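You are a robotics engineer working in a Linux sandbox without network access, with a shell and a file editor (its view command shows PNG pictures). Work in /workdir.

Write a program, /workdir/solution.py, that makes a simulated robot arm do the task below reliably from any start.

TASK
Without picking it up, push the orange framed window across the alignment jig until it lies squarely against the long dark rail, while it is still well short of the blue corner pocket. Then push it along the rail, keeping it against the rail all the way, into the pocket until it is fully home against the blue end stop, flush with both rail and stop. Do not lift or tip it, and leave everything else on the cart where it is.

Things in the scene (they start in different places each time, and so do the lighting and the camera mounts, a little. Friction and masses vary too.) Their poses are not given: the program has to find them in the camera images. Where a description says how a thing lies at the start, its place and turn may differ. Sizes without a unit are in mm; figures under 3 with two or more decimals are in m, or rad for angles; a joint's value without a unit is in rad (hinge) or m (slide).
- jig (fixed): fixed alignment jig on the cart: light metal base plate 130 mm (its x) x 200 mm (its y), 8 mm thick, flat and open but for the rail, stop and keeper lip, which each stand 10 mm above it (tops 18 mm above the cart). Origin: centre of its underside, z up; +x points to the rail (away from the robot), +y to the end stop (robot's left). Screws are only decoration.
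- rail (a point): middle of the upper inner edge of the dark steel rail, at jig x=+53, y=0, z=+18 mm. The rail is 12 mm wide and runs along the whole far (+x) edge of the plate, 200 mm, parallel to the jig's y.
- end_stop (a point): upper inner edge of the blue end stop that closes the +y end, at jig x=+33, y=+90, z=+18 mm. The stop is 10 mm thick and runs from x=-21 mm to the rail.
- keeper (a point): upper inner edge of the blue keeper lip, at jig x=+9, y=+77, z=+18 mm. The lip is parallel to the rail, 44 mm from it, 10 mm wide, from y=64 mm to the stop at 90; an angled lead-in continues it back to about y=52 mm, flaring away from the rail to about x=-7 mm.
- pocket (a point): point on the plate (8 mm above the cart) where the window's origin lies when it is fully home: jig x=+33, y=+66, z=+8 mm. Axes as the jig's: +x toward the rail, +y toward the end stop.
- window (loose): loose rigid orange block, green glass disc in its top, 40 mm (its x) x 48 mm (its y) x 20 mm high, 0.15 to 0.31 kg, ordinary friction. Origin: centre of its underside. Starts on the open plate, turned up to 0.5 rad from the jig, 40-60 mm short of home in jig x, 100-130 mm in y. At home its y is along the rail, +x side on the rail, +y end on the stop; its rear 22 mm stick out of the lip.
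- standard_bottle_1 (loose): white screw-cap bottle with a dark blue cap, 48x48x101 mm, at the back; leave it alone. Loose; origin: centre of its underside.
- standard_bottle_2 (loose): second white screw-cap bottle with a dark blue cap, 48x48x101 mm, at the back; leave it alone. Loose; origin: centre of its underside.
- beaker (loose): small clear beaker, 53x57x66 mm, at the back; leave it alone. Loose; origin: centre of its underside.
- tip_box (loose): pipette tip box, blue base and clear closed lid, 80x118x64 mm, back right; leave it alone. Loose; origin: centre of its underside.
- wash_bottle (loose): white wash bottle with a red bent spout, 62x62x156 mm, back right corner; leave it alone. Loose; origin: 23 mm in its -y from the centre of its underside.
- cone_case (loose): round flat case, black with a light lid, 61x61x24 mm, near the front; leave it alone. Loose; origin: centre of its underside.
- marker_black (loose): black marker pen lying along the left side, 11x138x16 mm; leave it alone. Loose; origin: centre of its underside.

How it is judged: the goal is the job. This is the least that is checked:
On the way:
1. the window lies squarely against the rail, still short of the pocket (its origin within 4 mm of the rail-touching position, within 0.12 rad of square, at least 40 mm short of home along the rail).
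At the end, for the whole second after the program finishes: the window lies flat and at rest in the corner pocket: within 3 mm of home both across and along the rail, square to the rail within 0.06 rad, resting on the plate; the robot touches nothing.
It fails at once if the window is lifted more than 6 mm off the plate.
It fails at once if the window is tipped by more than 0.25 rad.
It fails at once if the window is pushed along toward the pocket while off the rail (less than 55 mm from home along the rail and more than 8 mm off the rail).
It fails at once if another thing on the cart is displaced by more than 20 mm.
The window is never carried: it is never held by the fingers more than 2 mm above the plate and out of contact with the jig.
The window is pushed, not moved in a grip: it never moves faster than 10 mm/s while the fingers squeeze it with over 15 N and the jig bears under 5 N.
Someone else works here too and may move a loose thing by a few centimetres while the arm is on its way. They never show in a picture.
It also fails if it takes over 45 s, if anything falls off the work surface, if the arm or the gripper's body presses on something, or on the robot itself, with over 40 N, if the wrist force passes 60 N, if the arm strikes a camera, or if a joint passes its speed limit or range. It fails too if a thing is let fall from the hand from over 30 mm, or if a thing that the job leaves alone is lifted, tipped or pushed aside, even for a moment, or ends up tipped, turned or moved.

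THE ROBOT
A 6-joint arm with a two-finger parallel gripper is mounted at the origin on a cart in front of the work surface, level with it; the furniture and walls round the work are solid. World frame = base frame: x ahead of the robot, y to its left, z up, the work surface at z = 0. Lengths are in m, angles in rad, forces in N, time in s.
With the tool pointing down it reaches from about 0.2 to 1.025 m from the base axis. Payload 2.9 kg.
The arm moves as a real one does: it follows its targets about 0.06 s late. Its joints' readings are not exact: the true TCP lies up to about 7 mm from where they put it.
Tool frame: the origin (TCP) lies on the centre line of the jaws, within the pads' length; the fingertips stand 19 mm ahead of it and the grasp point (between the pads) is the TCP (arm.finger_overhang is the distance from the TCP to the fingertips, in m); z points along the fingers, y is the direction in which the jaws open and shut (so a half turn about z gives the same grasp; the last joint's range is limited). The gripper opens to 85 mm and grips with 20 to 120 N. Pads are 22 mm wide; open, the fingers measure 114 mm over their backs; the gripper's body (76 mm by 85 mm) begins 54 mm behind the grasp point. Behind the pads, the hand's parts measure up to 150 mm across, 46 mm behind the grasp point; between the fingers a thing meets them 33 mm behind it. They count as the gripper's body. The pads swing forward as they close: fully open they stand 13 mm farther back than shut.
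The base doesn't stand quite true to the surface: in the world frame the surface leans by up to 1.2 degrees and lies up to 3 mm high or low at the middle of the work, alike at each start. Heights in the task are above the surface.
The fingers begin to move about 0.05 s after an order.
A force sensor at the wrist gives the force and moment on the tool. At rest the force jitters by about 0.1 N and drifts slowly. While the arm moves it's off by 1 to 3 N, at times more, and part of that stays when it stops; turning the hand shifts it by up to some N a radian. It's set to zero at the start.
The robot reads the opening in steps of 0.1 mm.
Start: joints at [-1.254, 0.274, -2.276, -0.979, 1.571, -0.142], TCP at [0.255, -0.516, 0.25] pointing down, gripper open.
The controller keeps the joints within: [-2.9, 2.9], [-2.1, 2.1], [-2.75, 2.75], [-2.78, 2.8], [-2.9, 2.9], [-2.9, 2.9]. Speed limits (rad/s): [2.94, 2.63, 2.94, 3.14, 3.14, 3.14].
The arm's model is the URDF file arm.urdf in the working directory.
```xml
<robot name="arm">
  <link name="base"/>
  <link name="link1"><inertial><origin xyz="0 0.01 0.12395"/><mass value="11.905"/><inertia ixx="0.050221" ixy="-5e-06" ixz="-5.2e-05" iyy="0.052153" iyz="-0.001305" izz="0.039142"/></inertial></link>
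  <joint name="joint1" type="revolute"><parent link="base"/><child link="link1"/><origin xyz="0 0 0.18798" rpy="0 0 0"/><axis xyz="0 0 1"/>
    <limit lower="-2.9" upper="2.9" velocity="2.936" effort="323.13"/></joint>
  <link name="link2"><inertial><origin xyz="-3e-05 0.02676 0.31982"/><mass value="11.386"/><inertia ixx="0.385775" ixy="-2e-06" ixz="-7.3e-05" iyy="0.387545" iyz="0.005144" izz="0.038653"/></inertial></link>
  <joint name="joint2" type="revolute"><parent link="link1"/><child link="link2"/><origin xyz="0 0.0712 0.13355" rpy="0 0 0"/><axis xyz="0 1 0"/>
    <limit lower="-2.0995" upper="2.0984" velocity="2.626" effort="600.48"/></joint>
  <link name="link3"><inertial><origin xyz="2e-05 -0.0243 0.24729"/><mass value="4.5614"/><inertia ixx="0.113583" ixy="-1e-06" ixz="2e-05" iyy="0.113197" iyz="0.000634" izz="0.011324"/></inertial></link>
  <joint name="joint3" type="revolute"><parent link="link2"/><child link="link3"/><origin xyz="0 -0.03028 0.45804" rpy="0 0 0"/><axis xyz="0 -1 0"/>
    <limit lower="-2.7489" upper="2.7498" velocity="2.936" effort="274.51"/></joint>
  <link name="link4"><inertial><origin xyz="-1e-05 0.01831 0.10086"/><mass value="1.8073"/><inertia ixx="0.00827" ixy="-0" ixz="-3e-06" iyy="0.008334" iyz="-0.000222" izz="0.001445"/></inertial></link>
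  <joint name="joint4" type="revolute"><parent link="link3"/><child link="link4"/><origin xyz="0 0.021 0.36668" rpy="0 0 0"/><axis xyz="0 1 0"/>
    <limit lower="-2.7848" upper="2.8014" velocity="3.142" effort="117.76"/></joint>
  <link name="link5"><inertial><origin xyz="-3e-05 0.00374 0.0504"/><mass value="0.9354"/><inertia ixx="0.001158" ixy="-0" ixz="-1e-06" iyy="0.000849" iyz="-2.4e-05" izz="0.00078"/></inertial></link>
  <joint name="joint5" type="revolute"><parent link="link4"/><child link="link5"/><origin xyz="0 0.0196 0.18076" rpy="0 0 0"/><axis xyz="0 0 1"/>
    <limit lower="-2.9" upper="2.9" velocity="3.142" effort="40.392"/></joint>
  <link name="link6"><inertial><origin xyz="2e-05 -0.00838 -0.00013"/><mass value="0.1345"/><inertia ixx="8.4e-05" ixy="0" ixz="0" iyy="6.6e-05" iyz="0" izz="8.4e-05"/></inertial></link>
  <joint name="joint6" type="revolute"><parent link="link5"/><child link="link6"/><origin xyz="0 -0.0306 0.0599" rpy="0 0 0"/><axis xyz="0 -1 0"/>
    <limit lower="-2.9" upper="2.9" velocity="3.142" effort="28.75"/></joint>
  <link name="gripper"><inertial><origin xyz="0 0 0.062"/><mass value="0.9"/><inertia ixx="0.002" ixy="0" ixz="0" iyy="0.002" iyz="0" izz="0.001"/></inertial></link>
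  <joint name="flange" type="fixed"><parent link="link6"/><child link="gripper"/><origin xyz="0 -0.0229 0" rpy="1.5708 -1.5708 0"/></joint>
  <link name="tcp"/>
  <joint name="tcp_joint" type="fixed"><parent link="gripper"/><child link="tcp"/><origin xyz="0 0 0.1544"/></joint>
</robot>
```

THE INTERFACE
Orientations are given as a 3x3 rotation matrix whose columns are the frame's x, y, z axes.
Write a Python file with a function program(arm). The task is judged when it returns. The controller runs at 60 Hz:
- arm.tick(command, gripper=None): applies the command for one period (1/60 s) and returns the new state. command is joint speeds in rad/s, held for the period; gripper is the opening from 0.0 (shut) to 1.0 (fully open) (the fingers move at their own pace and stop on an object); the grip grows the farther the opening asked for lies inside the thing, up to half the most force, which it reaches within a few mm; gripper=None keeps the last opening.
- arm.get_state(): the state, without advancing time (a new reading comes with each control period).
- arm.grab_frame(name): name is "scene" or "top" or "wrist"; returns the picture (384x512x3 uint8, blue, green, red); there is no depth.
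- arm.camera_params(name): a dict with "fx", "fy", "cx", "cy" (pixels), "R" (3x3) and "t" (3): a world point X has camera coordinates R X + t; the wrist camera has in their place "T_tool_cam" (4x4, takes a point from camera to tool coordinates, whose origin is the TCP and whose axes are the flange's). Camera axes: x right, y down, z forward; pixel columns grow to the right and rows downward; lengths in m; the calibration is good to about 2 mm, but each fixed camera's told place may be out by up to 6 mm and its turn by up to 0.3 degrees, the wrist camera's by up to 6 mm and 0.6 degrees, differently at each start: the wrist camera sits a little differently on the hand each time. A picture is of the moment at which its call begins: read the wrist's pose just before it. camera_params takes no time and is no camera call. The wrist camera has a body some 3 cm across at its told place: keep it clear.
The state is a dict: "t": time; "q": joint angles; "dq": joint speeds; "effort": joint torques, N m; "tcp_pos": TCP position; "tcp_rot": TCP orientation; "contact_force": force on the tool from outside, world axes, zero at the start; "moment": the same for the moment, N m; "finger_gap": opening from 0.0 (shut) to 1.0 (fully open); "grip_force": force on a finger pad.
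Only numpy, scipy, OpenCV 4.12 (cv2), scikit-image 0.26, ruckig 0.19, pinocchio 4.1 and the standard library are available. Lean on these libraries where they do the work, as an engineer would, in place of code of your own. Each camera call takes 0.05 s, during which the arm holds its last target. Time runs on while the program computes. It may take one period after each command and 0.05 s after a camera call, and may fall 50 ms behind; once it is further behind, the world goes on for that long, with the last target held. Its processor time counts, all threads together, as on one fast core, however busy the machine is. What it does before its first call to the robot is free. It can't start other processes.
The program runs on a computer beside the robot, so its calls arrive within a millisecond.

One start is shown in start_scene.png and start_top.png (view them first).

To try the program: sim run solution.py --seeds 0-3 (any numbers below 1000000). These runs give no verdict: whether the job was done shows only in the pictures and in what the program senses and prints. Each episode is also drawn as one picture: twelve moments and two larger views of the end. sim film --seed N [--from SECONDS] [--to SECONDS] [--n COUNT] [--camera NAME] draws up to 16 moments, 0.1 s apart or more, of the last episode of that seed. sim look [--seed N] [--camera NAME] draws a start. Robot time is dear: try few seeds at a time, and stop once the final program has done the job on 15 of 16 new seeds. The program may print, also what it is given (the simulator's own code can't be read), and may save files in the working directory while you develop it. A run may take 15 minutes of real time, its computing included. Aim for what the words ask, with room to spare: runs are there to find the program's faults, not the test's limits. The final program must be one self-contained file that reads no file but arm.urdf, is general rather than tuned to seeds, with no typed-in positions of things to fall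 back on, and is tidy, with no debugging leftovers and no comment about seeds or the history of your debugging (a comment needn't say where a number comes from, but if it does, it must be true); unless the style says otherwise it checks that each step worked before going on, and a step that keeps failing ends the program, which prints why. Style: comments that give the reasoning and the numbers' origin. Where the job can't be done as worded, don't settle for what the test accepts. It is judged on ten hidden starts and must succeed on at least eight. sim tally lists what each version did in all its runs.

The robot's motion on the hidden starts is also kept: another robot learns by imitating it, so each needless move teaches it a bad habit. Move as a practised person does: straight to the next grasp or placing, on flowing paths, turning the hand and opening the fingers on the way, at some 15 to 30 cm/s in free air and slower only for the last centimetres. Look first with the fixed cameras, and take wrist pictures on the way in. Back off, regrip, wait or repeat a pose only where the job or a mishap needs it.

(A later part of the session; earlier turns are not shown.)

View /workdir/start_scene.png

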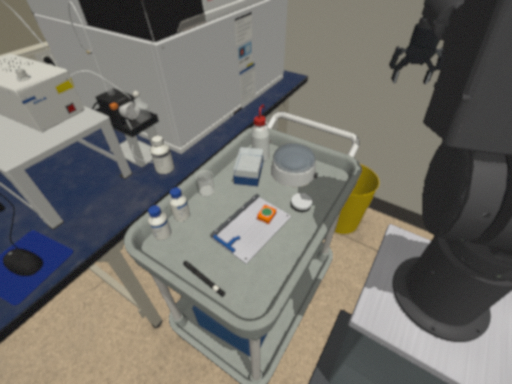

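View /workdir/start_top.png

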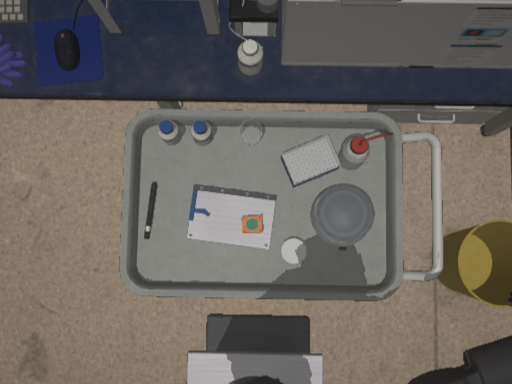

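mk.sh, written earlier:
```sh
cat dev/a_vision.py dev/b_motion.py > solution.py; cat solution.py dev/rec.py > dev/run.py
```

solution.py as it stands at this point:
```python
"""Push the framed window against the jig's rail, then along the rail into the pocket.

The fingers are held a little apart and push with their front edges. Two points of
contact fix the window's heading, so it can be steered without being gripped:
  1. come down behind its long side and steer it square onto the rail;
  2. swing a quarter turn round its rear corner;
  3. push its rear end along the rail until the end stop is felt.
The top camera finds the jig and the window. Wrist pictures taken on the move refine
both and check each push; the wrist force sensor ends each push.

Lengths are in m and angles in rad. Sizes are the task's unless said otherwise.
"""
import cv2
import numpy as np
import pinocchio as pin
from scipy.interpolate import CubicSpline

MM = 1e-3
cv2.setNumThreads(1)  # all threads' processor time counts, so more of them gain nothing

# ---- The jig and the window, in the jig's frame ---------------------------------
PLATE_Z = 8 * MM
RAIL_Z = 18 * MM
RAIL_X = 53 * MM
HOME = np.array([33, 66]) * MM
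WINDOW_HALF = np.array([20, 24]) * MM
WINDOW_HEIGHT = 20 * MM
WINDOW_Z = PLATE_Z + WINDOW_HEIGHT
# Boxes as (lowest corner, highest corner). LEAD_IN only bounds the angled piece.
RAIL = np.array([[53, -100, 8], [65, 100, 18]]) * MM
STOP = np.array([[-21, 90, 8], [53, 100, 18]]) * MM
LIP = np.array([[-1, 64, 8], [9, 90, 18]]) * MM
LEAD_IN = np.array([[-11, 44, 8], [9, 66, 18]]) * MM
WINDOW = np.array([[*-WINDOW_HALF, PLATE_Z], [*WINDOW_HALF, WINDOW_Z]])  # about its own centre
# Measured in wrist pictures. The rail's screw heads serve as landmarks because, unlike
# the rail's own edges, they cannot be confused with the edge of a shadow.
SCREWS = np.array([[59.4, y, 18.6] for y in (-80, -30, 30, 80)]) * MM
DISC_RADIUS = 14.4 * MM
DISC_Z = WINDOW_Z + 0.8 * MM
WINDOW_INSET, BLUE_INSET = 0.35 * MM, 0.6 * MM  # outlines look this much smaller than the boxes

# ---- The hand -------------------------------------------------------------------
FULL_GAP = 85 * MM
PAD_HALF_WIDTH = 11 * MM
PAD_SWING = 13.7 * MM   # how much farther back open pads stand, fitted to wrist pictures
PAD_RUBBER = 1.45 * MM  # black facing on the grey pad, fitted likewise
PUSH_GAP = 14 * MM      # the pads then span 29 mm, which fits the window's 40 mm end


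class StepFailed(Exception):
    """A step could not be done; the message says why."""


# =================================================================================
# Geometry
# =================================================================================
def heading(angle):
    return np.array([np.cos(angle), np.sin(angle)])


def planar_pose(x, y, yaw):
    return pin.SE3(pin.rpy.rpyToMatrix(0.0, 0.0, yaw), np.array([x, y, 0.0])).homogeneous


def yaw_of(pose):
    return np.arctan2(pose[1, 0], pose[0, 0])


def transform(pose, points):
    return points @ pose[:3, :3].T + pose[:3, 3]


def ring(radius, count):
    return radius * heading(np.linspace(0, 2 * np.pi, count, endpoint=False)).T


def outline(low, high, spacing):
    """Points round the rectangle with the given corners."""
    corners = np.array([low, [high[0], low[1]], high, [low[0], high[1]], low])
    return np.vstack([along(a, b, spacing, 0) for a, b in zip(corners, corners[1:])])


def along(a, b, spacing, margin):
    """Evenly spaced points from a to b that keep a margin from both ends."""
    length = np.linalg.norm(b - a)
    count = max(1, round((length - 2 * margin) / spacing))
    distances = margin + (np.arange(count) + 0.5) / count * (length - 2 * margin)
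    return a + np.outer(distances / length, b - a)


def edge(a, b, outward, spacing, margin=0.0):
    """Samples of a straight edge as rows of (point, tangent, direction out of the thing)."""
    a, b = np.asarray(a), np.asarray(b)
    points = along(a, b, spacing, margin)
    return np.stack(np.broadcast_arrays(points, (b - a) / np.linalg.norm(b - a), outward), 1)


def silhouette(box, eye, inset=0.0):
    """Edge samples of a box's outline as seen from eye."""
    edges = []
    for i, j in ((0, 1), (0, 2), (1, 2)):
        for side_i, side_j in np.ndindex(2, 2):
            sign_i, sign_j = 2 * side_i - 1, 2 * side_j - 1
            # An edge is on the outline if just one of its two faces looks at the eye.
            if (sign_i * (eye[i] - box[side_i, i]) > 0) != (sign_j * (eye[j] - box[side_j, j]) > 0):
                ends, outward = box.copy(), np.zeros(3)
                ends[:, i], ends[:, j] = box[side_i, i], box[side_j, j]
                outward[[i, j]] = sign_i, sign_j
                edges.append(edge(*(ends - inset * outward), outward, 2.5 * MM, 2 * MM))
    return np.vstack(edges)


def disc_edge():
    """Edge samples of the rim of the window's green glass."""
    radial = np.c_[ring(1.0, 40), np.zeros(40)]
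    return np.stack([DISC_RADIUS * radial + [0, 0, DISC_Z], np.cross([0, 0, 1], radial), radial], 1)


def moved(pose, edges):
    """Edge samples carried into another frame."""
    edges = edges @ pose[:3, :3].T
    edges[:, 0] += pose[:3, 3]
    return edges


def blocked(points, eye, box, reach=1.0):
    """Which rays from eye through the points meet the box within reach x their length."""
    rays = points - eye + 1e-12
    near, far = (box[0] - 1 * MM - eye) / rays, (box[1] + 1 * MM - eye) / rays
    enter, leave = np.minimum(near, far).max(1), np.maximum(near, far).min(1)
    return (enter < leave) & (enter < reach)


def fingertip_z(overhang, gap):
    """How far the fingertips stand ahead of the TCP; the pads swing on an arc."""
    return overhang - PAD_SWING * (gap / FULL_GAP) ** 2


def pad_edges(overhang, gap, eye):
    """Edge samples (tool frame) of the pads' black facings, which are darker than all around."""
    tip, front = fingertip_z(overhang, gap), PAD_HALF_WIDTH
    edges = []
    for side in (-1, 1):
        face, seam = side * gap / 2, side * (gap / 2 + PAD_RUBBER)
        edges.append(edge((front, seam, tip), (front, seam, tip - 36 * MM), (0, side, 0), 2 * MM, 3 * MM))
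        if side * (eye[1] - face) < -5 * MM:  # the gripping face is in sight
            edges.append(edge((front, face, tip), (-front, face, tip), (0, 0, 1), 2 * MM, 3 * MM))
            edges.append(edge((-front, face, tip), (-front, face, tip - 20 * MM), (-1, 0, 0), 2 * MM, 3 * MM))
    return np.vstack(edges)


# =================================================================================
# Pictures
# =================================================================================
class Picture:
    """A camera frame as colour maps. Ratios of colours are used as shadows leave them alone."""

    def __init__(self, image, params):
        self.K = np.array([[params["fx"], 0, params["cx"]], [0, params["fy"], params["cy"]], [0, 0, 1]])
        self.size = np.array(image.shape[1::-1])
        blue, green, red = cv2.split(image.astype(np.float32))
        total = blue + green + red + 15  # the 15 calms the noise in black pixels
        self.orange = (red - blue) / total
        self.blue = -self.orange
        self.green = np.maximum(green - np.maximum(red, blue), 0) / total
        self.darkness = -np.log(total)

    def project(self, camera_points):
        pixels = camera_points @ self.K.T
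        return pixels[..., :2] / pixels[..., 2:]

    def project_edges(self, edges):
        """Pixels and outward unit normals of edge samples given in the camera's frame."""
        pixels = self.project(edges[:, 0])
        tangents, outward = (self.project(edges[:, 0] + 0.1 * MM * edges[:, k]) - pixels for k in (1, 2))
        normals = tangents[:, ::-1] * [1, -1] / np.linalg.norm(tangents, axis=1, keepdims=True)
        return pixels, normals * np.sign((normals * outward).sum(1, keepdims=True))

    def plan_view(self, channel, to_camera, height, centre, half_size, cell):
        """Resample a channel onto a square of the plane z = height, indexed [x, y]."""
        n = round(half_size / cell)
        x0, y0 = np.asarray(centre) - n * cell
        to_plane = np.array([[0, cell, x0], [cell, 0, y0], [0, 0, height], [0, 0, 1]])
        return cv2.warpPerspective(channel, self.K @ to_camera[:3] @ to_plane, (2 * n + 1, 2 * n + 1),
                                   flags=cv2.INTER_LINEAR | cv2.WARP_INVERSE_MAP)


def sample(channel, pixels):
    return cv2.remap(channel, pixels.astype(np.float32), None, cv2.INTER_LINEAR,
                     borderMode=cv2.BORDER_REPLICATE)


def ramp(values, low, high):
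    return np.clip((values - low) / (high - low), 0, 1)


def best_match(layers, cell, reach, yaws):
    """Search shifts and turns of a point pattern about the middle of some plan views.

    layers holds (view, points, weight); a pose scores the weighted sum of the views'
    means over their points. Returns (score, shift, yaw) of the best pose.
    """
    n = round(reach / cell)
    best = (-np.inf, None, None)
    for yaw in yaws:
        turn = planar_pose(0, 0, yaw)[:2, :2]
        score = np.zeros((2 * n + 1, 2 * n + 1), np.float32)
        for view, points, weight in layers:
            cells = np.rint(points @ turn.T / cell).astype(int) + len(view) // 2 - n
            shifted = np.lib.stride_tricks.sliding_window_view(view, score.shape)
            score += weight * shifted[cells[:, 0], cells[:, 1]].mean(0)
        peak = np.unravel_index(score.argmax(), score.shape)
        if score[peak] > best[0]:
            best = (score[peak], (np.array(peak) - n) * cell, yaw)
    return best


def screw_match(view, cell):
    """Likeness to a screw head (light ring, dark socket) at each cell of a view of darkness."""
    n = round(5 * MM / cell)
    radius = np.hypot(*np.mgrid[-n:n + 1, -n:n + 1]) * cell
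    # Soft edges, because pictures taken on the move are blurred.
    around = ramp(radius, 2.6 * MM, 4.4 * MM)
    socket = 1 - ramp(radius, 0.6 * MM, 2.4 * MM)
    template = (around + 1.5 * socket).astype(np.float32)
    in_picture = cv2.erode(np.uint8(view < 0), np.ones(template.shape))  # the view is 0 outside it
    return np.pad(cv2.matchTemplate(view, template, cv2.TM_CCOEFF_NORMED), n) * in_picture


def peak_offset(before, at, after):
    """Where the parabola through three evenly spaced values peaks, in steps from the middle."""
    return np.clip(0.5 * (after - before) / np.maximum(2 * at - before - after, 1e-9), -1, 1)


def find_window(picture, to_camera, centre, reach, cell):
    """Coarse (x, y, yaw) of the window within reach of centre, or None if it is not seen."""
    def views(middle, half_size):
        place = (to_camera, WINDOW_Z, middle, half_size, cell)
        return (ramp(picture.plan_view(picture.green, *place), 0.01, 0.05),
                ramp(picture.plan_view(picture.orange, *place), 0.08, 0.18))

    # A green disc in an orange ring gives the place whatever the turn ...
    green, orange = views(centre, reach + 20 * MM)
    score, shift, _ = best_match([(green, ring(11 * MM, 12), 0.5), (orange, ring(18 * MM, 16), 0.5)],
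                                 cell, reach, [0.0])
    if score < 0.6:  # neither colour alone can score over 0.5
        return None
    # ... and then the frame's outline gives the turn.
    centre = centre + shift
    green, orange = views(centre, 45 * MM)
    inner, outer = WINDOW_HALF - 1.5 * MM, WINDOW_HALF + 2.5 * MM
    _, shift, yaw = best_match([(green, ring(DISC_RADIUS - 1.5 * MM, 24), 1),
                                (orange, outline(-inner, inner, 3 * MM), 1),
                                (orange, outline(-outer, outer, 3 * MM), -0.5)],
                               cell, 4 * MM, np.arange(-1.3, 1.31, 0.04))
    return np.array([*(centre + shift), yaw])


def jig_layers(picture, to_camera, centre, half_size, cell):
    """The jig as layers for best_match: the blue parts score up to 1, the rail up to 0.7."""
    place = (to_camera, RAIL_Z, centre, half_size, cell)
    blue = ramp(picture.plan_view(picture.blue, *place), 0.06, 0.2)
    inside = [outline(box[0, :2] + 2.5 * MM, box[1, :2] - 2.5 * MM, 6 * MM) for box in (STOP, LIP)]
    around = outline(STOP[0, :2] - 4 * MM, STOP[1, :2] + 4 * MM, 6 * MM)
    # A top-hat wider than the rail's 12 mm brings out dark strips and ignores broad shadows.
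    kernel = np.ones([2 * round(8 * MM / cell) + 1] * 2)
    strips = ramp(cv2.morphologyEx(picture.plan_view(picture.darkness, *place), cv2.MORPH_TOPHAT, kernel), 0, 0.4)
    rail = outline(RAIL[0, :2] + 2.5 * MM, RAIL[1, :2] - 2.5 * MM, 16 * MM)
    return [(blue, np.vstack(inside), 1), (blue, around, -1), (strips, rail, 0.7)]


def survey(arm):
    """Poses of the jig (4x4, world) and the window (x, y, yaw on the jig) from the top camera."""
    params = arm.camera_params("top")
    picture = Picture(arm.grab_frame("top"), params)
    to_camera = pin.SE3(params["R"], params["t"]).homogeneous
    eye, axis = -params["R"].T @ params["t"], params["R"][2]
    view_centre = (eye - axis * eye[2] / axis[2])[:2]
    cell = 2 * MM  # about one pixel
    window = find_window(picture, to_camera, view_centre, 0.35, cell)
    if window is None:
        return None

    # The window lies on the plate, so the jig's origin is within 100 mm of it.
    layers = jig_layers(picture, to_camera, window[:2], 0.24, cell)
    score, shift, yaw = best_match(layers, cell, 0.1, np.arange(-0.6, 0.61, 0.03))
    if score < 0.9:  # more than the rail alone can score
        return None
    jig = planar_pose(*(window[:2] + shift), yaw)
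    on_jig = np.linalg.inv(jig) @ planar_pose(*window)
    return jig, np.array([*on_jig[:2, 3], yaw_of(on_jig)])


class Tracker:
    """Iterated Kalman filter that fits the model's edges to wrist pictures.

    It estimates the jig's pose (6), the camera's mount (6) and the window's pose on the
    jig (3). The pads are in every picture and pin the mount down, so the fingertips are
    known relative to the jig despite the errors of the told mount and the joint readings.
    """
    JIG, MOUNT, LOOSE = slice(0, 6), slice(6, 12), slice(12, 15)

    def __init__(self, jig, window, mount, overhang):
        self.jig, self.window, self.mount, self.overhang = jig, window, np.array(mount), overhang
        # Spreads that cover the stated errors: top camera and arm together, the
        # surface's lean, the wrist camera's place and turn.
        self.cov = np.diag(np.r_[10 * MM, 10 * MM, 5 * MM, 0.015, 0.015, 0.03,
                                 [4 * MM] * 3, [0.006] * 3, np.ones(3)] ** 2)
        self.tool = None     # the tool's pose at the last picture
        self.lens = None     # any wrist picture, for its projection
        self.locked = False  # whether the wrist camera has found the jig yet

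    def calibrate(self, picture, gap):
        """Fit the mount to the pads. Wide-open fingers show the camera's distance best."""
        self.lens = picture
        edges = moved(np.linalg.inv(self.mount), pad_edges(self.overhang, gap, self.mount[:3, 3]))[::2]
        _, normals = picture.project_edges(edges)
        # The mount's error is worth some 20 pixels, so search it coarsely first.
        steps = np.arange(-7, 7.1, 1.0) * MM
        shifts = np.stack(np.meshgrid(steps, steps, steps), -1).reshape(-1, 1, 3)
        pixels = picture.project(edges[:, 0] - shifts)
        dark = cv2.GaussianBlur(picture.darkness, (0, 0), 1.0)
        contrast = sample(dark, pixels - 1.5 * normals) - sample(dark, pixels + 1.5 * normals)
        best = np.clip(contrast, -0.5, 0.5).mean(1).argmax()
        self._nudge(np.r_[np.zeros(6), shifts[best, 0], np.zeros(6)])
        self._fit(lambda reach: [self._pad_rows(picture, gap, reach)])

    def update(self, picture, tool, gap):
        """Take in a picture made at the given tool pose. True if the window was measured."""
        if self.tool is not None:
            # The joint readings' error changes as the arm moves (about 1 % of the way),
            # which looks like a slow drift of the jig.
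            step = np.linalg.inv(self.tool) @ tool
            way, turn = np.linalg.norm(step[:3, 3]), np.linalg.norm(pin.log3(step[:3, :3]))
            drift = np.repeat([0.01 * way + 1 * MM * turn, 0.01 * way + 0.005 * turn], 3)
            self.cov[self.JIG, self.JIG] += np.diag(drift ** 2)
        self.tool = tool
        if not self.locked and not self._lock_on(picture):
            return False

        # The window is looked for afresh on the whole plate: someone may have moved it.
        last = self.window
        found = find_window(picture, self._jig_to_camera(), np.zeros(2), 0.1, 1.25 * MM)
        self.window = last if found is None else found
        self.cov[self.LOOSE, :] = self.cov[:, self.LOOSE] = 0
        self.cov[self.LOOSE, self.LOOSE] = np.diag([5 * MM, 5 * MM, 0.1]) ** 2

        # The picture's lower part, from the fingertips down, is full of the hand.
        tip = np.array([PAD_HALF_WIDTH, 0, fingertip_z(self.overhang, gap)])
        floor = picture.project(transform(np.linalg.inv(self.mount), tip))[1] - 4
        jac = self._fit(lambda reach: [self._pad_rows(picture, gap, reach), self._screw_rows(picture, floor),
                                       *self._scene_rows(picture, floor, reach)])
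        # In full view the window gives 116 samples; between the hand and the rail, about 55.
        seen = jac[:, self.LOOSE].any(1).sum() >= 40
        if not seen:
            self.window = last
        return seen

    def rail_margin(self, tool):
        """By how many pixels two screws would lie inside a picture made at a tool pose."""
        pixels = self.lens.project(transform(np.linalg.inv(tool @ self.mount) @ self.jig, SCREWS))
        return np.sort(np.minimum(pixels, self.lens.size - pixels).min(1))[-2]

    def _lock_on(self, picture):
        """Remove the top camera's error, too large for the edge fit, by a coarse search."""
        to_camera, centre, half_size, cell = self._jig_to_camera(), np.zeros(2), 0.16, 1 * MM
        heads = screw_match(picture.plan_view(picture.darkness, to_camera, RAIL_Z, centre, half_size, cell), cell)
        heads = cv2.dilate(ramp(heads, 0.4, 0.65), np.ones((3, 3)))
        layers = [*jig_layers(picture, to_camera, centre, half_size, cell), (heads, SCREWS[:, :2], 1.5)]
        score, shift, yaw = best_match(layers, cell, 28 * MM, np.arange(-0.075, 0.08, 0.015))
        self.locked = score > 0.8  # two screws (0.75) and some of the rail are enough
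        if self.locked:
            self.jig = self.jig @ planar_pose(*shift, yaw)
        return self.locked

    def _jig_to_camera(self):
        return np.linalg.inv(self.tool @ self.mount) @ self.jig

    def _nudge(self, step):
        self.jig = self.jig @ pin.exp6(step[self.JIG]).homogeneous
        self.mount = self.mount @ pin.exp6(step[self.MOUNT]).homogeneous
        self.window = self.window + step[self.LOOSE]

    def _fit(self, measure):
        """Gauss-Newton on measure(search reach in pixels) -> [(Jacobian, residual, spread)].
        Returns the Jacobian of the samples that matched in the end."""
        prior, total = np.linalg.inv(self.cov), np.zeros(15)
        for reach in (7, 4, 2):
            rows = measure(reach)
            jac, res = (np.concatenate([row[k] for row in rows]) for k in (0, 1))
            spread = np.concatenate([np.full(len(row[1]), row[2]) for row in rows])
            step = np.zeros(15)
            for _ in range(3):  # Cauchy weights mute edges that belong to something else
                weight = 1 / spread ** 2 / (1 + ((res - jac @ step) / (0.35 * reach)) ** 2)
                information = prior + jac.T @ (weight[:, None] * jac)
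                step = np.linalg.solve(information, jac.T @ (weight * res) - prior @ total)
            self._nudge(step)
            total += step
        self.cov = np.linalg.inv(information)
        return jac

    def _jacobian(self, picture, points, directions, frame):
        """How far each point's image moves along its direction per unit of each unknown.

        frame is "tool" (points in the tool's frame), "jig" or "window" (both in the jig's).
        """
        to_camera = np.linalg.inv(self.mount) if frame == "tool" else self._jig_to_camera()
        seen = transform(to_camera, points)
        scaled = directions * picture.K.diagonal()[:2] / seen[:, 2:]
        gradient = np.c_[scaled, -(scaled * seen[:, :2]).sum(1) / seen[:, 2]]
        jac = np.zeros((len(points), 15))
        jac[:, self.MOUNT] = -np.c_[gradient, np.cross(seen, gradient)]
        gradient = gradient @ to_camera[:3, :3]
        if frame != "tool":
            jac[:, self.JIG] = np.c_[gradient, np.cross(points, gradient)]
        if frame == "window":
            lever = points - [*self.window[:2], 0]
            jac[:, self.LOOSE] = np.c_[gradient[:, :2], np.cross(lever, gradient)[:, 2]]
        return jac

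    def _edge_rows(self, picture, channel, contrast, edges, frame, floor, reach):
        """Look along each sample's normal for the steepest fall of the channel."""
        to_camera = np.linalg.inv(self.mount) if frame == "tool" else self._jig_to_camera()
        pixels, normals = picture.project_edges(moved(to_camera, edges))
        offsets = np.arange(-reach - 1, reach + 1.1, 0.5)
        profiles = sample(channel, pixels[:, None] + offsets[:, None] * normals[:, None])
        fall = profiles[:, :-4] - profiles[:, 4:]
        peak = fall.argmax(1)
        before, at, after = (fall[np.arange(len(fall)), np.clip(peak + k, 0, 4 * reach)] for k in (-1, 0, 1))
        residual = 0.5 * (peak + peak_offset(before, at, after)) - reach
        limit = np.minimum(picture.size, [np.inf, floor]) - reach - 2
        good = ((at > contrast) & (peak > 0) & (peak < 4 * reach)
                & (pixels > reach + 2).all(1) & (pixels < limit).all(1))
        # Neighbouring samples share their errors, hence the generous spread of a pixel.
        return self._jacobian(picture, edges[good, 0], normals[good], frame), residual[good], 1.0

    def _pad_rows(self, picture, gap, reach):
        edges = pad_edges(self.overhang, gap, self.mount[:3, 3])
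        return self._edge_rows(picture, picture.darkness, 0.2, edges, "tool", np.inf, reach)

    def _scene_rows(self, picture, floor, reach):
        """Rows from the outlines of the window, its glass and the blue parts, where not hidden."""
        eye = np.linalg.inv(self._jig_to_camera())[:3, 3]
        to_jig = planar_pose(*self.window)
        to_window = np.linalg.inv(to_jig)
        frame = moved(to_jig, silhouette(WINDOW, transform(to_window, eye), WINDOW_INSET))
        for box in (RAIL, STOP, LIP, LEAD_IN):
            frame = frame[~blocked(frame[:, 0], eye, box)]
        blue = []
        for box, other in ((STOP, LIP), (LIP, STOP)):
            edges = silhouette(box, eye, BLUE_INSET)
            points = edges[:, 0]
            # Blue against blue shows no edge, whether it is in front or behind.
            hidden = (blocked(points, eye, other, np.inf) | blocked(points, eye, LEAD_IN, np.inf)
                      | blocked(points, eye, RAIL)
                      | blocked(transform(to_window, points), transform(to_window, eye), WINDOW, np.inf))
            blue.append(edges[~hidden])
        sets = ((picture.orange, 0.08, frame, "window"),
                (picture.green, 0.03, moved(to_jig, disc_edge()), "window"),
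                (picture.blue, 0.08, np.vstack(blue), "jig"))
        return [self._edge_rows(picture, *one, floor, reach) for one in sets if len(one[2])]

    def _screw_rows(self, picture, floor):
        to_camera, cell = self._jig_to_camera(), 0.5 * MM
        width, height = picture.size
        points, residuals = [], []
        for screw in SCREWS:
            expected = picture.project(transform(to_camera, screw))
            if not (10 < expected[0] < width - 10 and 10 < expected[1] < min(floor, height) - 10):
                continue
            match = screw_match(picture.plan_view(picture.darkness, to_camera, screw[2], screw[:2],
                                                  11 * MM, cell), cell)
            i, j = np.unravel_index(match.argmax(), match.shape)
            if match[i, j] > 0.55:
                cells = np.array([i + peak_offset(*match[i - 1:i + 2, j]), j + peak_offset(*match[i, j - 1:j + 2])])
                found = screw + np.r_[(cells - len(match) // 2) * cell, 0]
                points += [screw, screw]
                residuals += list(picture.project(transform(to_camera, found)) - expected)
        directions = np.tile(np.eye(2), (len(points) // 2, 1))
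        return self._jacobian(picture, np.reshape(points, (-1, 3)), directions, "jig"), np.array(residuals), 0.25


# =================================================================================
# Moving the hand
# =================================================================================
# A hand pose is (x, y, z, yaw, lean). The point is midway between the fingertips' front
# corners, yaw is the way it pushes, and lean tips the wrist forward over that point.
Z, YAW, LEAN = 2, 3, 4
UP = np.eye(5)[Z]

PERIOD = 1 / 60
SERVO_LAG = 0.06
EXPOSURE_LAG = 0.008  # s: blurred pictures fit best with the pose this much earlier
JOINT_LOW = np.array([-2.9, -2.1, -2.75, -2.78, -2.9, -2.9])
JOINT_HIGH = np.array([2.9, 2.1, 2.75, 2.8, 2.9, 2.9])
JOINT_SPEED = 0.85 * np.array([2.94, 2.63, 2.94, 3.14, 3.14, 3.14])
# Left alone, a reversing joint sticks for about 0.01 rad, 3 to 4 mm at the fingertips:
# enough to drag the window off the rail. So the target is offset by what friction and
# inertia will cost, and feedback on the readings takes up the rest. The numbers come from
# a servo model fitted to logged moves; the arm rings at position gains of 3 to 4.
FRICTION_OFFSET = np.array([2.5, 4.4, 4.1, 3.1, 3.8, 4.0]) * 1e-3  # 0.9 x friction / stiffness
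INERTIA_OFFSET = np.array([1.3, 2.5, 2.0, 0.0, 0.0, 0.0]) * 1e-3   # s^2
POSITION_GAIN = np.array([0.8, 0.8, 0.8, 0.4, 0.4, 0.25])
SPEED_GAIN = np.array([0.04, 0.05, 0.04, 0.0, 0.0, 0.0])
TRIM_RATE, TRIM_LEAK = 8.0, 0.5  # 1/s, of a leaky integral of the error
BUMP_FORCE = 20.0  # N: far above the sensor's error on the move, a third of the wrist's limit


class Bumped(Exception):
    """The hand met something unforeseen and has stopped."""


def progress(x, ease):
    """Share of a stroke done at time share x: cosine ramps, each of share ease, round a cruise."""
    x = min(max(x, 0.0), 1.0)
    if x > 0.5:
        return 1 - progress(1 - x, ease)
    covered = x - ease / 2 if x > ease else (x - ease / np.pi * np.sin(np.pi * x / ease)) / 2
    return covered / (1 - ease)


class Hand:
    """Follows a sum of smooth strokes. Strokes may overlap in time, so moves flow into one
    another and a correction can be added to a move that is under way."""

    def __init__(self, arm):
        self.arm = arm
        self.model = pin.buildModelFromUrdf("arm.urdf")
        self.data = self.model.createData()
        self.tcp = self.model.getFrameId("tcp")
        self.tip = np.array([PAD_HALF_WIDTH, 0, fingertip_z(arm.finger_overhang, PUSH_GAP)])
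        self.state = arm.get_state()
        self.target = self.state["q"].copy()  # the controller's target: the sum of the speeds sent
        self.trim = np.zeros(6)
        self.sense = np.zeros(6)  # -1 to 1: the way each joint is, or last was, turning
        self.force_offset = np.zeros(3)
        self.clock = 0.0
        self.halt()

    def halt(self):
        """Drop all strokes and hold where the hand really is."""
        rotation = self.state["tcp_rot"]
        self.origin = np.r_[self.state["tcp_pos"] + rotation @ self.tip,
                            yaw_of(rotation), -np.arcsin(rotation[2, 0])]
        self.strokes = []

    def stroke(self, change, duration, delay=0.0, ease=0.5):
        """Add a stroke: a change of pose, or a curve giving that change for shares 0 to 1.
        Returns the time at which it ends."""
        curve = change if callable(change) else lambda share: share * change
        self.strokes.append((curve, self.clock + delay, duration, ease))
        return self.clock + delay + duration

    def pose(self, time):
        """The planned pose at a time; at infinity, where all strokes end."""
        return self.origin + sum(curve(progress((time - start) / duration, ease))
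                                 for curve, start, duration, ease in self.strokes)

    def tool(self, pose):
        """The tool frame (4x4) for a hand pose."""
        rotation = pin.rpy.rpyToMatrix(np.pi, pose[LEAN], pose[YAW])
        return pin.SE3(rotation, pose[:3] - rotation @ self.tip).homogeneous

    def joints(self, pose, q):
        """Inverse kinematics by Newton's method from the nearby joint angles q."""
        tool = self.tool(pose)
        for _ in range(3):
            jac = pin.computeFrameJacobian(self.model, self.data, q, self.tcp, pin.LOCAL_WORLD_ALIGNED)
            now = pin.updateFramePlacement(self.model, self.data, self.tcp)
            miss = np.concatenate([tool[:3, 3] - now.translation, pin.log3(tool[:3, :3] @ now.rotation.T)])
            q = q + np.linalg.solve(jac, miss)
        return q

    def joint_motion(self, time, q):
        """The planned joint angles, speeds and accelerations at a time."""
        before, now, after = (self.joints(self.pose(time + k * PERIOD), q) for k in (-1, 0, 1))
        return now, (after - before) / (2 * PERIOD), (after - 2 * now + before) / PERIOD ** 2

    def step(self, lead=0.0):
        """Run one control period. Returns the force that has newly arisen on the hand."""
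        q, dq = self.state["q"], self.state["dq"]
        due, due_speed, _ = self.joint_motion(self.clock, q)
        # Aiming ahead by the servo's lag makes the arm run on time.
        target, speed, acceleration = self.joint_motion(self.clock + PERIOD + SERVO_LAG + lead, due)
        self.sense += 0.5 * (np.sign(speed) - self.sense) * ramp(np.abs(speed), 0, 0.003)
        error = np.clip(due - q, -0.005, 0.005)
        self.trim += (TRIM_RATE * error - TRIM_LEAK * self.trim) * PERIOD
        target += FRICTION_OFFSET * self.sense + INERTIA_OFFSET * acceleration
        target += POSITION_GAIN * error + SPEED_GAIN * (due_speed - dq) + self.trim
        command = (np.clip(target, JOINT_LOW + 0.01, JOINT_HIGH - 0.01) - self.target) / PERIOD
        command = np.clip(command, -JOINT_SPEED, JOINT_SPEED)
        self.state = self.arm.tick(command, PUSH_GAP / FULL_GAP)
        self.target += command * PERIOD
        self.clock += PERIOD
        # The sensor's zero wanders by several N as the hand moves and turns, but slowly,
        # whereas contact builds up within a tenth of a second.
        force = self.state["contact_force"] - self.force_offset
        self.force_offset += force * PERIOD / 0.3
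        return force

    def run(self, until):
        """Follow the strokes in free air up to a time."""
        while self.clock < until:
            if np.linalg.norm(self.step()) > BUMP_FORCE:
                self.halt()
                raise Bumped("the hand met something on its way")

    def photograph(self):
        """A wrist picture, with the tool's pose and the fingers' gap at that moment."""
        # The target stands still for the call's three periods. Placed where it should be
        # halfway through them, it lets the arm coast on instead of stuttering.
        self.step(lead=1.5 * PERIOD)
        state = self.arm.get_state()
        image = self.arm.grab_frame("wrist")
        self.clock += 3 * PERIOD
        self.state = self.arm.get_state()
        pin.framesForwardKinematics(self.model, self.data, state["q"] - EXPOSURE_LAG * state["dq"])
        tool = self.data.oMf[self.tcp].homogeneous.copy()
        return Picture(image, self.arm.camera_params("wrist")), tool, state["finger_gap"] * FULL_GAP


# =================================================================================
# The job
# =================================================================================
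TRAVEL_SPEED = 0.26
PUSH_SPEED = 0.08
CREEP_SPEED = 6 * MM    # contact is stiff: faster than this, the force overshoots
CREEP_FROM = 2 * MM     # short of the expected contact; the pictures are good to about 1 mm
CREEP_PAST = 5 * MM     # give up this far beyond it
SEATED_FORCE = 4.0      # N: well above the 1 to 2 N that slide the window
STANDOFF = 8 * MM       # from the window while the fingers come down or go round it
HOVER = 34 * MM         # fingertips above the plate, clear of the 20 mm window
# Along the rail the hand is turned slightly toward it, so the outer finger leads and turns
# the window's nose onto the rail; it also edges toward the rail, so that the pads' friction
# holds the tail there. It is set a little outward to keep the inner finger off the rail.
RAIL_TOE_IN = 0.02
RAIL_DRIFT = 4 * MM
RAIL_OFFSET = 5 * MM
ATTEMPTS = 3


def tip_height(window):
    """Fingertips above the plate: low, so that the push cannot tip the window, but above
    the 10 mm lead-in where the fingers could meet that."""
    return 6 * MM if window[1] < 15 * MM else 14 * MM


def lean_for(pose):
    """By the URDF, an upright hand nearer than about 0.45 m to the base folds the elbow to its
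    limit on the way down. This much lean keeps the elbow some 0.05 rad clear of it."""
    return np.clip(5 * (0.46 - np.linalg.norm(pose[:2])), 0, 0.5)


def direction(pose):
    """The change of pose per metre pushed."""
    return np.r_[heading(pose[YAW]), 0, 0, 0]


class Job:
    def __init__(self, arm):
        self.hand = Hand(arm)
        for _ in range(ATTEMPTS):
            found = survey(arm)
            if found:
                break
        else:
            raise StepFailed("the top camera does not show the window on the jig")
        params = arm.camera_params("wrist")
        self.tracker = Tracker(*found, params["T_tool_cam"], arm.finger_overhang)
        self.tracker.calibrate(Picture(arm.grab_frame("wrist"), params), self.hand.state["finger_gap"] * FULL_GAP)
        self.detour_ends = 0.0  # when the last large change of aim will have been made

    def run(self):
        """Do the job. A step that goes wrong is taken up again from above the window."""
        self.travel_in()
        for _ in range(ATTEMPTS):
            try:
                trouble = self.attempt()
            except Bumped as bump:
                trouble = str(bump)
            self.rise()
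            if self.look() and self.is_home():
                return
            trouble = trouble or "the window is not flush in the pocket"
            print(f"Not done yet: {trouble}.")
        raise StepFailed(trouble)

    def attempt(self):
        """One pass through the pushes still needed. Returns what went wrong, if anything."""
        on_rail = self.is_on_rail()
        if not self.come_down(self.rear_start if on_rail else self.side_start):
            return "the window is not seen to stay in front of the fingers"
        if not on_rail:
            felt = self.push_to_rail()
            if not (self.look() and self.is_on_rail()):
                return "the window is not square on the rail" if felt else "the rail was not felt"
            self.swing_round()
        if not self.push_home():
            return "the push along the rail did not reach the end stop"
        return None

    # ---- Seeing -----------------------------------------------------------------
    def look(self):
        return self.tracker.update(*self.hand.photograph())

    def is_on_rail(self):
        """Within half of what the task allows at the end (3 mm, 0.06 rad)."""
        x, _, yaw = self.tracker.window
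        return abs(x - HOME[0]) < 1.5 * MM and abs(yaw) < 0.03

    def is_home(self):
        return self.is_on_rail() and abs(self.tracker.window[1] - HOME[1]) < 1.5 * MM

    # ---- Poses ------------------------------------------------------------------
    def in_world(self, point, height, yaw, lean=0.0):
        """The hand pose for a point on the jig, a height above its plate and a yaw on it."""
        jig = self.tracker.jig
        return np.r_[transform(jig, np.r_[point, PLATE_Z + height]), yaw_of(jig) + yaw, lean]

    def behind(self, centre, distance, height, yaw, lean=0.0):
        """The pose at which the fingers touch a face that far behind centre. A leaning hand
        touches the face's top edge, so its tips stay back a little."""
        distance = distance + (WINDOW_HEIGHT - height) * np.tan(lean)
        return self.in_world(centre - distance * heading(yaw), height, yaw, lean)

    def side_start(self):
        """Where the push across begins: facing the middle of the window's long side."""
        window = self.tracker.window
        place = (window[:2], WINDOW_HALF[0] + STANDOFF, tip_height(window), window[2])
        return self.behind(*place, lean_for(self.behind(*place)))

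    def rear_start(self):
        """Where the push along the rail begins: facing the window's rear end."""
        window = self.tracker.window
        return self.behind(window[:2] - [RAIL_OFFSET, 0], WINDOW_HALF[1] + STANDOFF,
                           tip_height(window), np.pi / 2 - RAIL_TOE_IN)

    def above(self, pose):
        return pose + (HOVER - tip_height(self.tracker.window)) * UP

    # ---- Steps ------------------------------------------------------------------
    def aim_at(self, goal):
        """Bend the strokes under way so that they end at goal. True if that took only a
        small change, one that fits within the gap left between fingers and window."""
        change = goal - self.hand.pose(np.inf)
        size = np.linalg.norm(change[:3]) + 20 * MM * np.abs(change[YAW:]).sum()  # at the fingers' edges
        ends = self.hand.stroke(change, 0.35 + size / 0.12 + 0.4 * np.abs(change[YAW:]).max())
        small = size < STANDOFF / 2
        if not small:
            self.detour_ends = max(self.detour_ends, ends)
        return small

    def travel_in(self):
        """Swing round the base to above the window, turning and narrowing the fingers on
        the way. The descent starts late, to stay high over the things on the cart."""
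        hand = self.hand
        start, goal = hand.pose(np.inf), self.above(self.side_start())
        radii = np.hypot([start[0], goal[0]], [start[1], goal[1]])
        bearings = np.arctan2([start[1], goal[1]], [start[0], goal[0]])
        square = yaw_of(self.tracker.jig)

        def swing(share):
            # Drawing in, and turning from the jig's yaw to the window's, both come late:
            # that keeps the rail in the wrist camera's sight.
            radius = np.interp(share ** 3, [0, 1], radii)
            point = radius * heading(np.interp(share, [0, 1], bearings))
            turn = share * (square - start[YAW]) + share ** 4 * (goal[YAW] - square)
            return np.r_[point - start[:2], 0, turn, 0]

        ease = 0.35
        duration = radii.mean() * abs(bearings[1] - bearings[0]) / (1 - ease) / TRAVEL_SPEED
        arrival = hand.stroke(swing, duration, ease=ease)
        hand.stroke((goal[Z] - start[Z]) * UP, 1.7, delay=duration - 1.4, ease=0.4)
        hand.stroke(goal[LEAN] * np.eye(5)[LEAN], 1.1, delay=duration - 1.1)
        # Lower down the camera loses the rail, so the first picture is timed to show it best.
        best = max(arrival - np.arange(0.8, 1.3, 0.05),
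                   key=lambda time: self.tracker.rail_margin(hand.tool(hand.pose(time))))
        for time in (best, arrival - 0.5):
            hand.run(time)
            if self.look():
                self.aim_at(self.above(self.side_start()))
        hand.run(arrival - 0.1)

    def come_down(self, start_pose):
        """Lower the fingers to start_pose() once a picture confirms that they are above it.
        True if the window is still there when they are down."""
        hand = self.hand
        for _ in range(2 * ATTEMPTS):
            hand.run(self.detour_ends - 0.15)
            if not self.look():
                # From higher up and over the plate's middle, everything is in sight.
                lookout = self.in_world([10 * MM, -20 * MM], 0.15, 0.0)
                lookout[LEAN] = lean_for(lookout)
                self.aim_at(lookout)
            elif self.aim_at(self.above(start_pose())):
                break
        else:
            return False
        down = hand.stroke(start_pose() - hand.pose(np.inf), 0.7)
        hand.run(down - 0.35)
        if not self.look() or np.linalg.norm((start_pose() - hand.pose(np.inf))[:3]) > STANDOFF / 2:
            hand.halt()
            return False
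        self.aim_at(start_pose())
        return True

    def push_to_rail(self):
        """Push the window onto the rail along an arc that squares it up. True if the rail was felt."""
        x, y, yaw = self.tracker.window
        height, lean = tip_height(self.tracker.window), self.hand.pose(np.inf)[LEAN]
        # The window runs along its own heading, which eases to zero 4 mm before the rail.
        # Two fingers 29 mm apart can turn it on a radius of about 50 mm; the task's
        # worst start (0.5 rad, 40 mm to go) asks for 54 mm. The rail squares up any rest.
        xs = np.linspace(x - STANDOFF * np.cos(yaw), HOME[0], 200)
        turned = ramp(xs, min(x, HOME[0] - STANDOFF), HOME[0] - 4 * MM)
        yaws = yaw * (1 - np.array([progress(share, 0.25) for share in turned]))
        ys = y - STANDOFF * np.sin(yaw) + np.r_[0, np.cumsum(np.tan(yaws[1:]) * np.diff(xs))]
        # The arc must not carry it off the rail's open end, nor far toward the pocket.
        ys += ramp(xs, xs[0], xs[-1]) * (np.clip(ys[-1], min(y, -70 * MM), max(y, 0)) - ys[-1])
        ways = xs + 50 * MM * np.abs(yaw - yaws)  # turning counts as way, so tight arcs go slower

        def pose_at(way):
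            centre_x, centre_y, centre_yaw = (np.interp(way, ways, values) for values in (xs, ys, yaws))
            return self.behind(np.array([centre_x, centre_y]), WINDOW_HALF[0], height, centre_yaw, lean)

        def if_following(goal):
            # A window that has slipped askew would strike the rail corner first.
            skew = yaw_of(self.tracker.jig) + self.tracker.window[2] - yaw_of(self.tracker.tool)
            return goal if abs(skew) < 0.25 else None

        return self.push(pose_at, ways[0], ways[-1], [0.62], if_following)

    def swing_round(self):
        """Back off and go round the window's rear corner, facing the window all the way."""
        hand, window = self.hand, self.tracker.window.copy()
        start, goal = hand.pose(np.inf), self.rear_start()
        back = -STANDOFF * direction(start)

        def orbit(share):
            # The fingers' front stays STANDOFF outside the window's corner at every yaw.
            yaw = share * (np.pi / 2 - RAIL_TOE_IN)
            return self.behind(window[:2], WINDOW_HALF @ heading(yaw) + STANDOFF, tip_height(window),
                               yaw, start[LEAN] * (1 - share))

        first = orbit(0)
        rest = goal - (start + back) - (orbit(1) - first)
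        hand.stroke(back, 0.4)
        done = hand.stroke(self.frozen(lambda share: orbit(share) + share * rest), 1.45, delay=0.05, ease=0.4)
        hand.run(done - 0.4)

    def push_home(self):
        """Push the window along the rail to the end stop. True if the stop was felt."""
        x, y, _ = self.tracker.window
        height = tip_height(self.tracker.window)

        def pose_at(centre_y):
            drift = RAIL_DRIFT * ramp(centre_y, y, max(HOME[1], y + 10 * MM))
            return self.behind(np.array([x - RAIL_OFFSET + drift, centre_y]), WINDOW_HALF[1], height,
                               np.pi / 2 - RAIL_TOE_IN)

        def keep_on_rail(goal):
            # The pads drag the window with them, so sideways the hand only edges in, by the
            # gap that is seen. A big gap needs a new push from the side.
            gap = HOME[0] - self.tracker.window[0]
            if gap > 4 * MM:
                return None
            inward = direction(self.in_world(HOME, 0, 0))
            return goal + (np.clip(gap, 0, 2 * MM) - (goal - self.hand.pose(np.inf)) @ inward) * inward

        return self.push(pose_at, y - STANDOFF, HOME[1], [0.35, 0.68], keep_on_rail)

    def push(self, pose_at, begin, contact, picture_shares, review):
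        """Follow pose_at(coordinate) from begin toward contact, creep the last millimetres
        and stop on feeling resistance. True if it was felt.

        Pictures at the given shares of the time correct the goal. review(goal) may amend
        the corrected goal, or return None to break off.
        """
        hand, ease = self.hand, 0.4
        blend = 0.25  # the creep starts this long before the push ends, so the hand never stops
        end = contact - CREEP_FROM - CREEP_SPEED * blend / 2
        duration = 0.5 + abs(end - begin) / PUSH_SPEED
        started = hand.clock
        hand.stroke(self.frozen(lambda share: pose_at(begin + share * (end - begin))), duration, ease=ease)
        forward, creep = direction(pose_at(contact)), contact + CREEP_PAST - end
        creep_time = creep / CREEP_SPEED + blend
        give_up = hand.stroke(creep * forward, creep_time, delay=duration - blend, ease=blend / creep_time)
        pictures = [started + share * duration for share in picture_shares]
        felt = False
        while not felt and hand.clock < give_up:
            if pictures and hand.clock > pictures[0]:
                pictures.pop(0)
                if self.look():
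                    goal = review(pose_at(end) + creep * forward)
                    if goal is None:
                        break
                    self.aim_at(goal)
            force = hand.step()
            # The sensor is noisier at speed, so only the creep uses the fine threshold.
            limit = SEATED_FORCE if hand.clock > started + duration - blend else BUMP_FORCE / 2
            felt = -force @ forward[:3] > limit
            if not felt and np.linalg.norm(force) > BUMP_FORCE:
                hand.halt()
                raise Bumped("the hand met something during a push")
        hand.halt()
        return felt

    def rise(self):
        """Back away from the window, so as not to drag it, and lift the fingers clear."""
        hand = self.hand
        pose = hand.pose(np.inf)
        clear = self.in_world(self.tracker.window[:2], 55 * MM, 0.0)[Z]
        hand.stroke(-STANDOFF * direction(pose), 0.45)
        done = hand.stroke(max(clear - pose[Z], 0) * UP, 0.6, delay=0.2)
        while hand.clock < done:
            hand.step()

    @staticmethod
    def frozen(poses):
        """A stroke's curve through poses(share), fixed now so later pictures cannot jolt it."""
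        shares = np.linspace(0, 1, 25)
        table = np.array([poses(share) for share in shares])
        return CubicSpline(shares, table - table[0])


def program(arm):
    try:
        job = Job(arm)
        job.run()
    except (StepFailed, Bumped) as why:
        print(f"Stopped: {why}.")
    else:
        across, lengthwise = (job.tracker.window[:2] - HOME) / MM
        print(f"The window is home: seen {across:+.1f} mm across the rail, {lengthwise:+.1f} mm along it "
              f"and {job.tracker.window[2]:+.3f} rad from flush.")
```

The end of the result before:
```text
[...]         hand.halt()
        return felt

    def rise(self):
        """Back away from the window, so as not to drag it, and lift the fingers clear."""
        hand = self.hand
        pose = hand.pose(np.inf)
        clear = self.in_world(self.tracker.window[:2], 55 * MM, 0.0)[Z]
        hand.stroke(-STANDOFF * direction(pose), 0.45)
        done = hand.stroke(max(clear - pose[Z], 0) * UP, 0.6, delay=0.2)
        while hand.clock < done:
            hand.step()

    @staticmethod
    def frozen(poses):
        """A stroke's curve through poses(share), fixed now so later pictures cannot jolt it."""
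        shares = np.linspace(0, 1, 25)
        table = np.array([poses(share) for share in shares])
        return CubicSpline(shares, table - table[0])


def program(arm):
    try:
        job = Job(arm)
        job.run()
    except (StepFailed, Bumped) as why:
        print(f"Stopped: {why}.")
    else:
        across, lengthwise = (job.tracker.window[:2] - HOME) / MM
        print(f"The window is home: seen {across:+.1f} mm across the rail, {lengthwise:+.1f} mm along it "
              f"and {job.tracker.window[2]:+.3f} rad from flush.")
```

```bash
cd /workdir; python3 - <<'E'
def rep(a,b):
    global s
    assert a in s,a
    s=s.replace(a,b)
s=open('dev/a_vision.py').read()
rep("RAIL_X = 53 * MM\n","")
rep("Sizes are the task's unless said otherwise.","The parts' sizes are the task's unless said otherwise.")
rep("(about 1 % of the way)","(taken as 1 % of the way)")
rep("                cells = np.array([i + peak_offset(*match[i - 1:i + 2, j]), j + peak_offset(*match[i, j - 1:j + 2])])",
"                cells = np.array([i + peak_offset(*match[i - 1:i + 2, j]),\n                                  j + peak_offset(*match[i, j - 1:j + 2])])")
rep("    strips = ramp(cv2.morphologyEx(picture.plan_view(picture.darkness, *place), cv2.MORPH_TOPHAT, kernel), 0, 0.4)","    darkness = picture.plan_view(picture.darkness, *place)\n    strips = ramp(cv2.morphologyEx(darkness, cv2.MORPH_TOPHAT, kernel), 0, 0.4)")
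rep("        heads = screw_match(picture.plan_view(picture.darkness, to_camera, RAIL_Z, centre, half_size, cell), cell)\n        heads = cv2.dilate(ramp(heads, 0.4, 0.65)","        darkness = picture.plan_view(picture.darkness, to_camera, RAIL_Z, centre, half_size, cell)\n        heads = cv2.dilate(ramp(screw_match(darkness, cell), 0.4, 0.65)")
open('dev/a_vision.py','w').write(s)
s=open('dev/b_motion.py').read()
rep("Two fingers 29 mm apart can turn it on a radius of about 50 mm; the task's\n        # worst start (0.5 rad, 40 mm to go) asks for 54 mm. The rail squares up any rest.",
"By the balance of friction, fingers spanning 29 mm can turn it on a radius of about\n        # 50 mm; 0.5 rad with 40 mm to go asks for 54 mm. The rail squares up any rest.")
rep("TRAVEL_SPEED = 0.26\nPUSH_SPEED = 0.08\n","TRAVEL_SPEED = 0.26     # round the base; with the descent added it peaks near 0.3 m/s\nPUSH_SPEED = 0.08       # slow enough that the window stops when the fingers do\n")
rep('''        self.tracker.calibrate(Picture(arm.grab_frame("wrist"), params), self.hand.state["finger_gap"] * FULL_GAP)''','''        gap = self.hand.state["finger_gap"] * FULL_GAP
        self.tracker.calibrate(Picture(arm.grab_frame("wrist"), params), gap)''')
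open('dev/b_motion.py','w').write(s)
E
sh dev/mk.sh; sim run solution.py --seeds 5001-5004; sim run solution.py --seeds 5005-5008
```

```text
seed 5001: ran (11.75 s)
  peaks (forces smoothed over 0.04 s; joint_speed as a share of its limit): {'wrist_N': 10.31, 'joint_speed': 0.61}
  printed:
    The window is home: seen +0.1 mm across the rail, -0.0 mm along it and +0.009 rad from flush.
seed 5002: ran (1.45 s)
  peaks (forces smoothed over 0.04 s; joint_speed as a share of its limit): {'wrist_N': 0.02, 'joint_speed': 0.0}
  printed:
    Stopped: the top camera does not show the window on the jig.
seed 5003: ran (11.68 s)
  peaks (forces smoothed over 0.04 s; joint_speed as a share of its limit): {'wrist_N': 11.15, 'joint_speed': 0.62}
  printed:
    The window is home: seen +0.1 mm across the rail, -0.0 mm along it and +0.005 rad from flush.
seed 5004: ran (11.48 s)
  peaks (forces smoothed over 0.04 s; joint_speed as a share of its limit): {'wrist_N': 14.25, 'joint_speed': 0.61}
  printed:
    The window is home: seen -0.4 mm across the rail, -0.3 mm along it and -0.006 rad from flush.
seed 5001 drawn, picture: /workdir/pics/film_22_5001.png
seed 5003 drawn, picture: /workdir/pics/film_22_5003.png
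seed 5004 drawn, picture: /workdir/pics/film_22_5004.png
4 run
seed 5005: ran (11.18 s)
  peaks (forces smoothed over 0.04 s; joint_speed as a share of its limit): {'wrist_N': 10.49, 'joint_speed': 0.61}
  printed:
    The window is home: seen +0.1 mm across the rail, -0.0 mm along it and +0.008 rad from flush.
seed 5006: ran (11.32 s)
  peaks (forces smoothed over 0.04 s; joint_speed as a share of its limit): {'wrist_N': 9.17, 'joint_speed': 0.61}
  printed:
    The window is home: seen -0.0 mm across the rail, +0.0 mm along it and +0.008 rad from flush.
seed 5007: ran (11.75 s)
  peaks (forces smoothed over 0.04 s; joint_speed as a share of its limit): {'wrist_N': 7.32, 'joint_speed': 0.62}
  printed:
    The window is home: seen -0.1 mm across the rail, -0.1 mm along it and +0.000 rad from flush.
seed 5008: ran (11.57 s)
  peaks (forces smoothed over 0.04 s; joint_speed as a share of its limit): {'wrist_N': 7.51, 'joint_speed': 0.63}
  printed:
    The window is home: seen -0.2 mm across the rail, -0.2 mm along it and -0.007 rad from flush.
seed 5005 drawn, picture: /workdir/pics/film_26_5005.png
seed 5006 drawn, picture: /workdir/pics/film_26_5006.png
seed 5007 drawn, picture: /workdir/pics/film_26_5007.png
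seed 5008 drawn, picture: /workdir/pics/film_26_5008.png
4 run
```

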